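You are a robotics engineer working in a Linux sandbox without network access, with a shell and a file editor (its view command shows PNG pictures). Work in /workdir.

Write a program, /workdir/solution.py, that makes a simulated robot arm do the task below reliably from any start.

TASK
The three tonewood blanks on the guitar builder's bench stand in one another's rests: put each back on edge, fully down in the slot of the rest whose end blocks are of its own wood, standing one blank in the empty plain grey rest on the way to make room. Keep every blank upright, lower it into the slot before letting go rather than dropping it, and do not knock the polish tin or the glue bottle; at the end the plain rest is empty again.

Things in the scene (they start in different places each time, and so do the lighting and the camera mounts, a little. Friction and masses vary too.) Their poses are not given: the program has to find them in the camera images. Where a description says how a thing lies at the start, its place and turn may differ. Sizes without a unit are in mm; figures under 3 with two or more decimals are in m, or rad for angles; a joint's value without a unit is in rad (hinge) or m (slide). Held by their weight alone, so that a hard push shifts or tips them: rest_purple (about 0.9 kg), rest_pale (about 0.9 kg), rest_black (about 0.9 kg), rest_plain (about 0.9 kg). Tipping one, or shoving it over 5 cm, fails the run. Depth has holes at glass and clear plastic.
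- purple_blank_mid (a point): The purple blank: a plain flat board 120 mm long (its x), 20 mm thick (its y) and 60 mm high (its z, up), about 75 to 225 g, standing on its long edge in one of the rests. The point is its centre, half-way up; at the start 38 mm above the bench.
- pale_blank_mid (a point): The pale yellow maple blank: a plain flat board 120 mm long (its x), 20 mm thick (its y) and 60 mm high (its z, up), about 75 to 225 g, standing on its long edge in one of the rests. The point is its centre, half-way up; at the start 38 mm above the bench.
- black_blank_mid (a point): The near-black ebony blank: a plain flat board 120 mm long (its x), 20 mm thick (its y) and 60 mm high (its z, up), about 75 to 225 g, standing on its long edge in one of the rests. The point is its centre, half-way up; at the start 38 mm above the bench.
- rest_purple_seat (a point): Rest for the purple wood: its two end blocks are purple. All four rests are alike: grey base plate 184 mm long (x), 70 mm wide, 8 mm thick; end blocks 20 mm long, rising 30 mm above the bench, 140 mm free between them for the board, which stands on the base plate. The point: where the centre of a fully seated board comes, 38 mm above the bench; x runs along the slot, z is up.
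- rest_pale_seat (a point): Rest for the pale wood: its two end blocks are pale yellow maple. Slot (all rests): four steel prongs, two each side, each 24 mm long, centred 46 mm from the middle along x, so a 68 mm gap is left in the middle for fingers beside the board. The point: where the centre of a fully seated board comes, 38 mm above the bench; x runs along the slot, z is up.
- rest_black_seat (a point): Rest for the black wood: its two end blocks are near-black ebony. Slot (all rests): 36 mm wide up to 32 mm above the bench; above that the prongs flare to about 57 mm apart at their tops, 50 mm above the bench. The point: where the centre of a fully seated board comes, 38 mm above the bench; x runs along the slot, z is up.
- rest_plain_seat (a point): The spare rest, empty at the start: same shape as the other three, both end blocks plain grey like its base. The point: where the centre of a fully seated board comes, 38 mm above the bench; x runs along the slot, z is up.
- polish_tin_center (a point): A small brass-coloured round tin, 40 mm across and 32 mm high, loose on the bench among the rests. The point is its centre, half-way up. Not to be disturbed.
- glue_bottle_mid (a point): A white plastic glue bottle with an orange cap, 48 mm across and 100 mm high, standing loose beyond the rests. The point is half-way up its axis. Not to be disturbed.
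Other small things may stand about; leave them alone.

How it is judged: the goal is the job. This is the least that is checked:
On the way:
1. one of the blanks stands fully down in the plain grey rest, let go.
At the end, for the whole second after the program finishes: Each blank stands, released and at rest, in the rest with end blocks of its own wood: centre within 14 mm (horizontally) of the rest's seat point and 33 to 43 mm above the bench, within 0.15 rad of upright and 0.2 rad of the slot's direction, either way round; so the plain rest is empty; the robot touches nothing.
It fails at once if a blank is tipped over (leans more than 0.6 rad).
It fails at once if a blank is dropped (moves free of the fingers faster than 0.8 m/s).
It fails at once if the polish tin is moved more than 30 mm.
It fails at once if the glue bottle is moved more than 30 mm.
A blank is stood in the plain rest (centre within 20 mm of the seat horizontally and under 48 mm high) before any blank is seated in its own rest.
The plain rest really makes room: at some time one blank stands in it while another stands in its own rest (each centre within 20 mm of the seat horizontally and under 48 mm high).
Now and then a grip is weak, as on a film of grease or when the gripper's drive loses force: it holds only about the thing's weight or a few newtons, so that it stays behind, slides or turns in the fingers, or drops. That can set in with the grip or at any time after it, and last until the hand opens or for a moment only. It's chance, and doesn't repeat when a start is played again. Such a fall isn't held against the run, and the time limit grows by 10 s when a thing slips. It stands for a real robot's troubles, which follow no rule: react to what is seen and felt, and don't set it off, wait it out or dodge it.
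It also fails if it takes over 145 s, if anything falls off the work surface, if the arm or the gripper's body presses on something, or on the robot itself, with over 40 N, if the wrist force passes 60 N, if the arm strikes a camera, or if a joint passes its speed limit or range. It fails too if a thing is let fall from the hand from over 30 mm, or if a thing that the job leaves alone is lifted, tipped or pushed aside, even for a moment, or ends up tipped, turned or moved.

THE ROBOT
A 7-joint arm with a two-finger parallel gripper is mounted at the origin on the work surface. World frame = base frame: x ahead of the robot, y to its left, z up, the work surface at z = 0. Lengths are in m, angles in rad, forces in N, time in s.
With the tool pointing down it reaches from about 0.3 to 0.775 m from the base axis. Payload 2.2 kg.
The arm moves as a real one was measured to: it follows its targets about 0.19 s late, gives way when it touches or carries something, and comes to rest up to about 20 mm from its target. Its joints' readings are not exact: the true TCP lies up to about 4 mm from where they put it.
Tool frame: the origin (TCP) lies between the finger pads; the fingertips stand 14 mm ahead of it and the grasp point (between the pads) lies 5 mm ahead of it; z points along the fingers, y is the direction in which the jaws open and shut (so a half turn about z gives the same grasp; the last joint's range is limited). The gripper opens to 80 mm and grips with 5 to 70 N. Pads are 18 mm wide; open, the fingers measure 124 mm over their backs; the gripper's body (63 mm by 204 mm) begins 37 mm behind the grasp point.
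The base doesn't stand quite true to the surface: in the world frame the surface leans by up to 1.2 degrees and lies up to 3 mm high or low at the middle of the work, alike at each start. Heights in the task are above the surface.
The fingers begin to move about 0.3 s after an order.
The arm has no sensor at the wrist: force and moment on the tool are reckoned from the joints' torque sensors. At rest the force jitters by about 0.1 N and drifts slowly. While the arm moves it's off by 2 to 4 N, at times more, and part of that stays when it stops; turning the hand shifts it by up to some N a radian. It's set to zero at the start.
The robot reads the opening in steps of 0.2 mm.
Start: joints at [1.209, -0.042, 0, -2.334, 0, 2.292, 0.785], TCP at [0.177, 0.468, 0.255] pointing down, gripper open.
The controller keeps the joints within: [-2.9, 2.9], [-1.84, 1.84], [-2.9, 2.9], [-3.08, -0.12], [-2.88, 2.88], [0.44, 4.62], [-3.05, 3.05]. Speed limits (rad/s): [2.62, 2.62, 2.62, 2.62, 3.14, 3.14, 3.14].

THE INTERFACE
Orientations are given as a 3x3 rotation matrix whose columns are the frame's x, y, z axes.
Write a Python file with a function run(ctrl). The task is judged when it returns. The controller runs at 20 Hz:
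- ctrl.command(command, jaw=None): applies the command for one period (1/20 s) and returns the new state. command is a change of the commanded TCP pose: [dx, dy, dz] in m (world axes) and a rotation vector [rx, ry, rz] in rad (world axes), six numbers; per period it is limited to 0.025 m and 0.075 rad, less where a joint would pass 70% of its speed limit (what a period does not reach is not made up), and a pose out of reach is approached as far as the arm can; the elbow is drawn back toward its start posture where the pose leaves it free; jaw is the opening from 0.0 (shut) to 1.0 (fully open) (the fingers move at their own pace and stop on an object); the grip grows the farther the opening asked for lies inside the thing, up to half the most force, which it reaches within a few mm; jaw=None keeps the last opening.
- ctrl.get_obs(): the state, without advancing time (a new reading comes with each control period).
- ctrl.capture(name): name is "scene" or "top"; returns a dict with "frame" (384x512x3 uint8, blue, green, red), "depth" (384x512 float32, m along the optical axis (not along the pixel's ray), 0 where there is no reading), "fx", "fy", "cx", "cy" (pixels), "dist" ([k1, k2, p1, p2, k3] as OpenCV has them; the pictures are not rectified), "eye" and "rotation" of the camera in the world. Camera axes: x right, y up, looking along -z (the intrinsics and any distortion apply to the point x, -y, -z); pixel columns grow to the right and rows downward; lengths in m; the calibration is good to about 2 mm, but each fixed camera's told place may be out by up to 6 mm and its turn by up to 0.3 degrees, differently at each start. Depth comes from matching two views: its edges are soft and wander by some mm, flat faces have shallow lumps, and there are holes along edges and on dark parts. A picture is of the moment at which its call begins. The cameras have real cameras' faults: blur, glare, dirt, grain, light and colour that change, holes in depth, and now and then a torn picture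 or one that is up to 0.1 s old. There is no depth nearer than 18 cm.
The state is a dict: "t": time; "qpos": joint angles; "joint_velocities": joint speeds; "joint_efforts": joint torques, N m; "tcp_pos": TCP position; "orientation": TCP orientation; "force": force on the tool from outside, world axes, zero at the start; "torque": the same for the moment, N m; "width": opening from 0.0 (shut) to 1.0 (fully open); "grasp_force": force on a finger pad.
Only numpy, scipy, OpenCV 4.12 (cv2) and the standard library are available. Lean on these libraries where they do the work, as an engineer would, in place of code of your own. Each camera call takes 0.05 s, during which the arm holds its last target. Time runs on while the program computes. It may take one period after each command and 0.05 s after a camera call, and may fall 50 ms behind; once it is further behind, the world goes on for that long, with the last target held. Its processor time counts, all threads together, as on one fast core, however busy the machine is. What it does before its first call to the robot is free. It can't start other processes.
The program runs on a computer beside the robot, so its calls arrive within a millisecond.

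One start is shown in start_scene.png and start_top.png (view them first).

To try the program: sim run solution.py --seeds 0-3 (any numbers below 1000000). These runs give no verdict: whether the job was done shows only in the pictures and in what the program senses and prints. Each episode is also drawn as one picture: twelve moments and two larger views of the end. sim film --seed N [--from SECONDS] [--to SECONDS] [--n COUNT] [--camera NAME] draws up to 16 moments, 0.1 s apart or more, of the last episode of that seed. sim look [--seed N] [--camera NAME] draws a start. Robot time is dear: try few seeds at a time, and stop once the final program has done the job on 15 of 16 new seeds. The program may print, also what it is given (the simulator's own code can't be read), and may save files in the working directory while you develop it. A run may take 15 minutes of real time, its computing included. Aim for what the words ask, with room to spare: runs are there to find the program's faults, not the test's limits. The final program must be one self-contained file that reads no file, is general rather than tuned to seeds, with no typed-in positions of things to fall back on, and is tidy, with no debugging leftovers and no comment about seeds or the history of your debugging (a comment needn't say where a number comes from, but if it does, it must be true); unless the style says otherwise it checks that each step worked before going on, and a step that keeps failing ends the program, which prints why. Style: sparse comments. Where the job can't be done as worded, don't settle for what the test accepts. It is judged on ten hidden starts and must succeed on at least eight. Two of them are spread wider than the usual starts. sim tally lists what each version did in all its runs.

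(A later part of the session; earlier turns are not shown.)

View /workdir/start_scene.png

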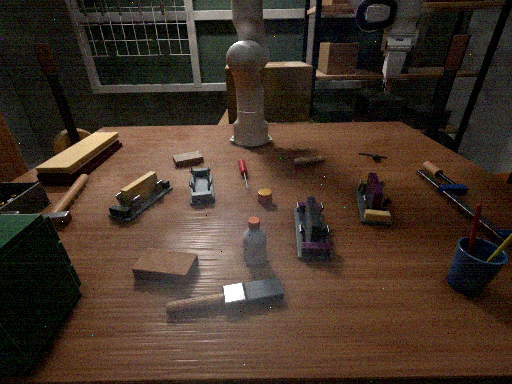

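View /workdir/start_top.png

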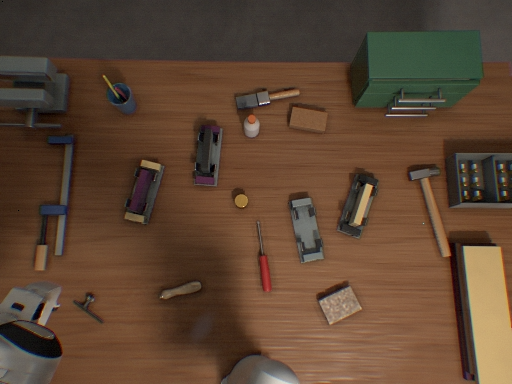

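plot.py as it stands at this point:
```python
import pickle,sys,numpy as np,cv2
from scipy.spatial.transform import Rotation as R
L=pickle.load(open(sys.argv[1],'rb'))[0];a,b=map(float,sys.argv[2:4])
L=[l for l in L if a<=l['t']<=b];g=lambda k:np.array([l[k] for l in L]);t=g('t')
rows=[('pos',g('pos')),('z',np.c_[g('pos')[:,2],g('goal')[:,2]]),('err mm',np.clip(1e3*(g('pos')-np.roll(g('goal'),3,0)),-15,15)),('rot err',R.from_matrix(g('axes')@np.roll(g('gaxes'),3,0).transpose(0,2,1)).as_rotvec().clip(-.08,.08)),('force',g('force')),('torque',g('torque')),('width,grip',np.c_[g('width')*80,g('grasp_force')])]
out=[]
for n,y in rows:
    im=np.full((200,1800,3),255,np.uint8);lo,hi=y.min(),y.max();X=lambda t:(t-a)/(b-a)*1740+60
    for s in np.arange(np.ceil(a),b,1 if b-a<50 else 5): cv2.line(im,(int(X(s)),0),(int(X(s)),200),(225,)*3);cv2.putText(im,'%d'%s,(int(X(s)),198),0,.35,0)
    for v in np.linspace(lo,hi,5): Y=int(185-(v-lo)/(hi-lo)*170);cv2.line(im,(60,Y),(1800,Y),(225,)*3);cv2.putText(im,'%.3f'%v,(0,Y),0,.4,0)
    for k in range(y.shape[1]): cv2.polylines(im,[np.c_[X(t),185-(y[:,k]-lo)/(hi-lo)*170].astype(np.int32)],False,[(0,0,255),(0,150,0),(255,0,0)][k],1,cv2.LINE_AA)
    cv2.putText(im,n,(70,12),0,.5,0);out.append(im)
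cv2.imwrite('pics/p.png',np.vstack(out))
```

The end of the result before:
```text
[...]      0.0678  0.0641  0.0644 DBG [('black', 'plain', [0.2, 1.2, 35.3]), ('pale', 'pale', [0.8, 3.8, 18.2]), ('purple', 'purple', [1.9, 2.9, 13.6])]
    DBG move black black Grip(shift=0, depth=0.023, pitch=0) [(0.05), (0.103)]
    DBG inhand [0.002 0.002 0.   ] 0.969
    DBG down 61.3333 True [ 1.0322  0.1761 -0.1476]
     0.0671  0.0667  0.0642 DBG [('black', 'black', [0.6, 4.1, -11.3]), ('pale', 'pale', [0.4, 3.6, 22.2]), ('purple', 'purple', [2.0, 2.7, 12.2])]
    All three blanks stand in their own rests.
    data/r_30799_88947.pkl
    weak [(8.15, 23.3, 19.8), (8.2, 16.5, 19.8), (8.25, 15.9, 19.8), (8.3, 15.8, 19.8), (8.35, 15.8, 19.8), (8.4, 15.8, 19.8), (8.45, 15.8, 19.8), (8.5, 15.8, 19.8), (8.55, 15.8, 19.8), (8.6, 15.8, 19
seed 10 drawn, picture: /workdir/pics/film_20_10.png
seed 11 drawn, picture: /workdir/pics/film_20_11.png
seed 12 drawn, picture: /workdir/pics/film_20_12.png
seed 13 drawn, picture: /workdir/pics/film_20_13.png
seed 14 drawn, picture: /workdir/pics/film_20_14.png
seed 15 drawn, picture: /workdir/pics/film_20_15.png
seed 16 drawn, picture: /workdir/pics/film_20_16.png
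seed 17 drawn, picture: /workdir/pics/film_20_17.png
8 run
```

```bash
cd /workdir; cat > weak.py <<'E'
import pickle,glob,sys,numpy as np
for f in sys.argv[1:]:
    L=pickle.load(open(f,'rb'))[0];seg=[];cur=[]
    for l in L:
        if l['jaw']==0 and l['width']<.3: cur.append(l)
        elif cur: seg.append(cur);cur=[]
    for c in seg:
        F=np.array([l['grasp_force'] for l in c])[1:]
        if F.min()<30:
            i=np.argmax(F<30);print(f,'t0 %.1f onset +%.2f dur %.2f of %.2f Fmin %.1f wmin %.1f zmax %.3f'%(c[0]['t'],c[i+1]['t']-c[0]['t'],(F<30).sum()*.05,c[-1]['t']-c[0]['t'],F.min(),min(l['width'] for l in c)*80,max(l['pos'][2] for l in c)))
E
python3 weak.py data/r_*; python3 plot.py data/r_27664_88865.pkl 20 48; python3 - <<'E'
import pickle,numpy as np,cv2
rows=[]
for f,P in(('r_27664_88865',[.5127,.2051,.03]),('r_30649_88853',[.4333,.1793,.03])):
    L,S=pickle.load(open(f'data/{f}.pkl','rb'));r=[[],[]]
    for a,b in zip(S,S[1:]):
        if a['name']=='top':
            for k,(s,fx,c) in enumerate(((a,400.16,[253.18,190.7]),(b,269.37,[255.5,191.5]))):
                p=(P-s['eye'])@s['axes'];uv=p[:2]/p[2]*fx+c
                r[k].append(cv2.resize(cv2.getRectSubPix(s['image'],(90,80),tuple(np.round(uv/20)*20)),None,fx=5,fy=5,interpolation=cv2.INTER_CUBIC))
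    rows+=[np.hstack(x[:4]) for x in r]
cv2.imwrite('pics/a.png',np.vstack(rows))
E
```

View /workdir/pics/a.png

View /workdir/pics/p.png

```text
data/r_27664_88865.pkl t0 23.6 onset +0.25 dur 1.10 of 1.30 Fmin 4.4 wmin 19.8 zmax 0.049
data/r_27664_88865.pkl t0 33.7 onset +0.85 dur 0.05 of 2.60 Fmin 14.5 wmin 19.6 zmax 0.077
data/r_27992_88439.pkl t0 54.4 onset +0.25 dur 1.15 of 1.35 Fmin 5.6 wmin 19.8 zmax 0.043
data/r_28952_88850.pkl t0 24.8 onset +0.25 dur 1.25 of 1.45 Fmin 13.3 wmin 19.8 zmax 0.044
data/r_30102_88947.pkl t0 24.9 onset +1.55 dur 0.05 of 3.80 Fmin 13.4 wmin 19.6 zmax 0.114
data/r_30102_88947.pkl t0 71.0 onset +0.25 dur 1.25 of 1.45 Fmin 5.1 wmin 19.8 zmax 0.044
data/r_30649_88853.pkl t0 56.7 onset +0.25 dur 4.60 of 4.95 Fmin 21.4 wmin 19.8 zmax 0.117
data/r_30799_88947.pkl t0 7.9 onset +0.25 dur 5.90 of 6.25 Fmin 15.8 wmin 19.8 zmax 0.118
```

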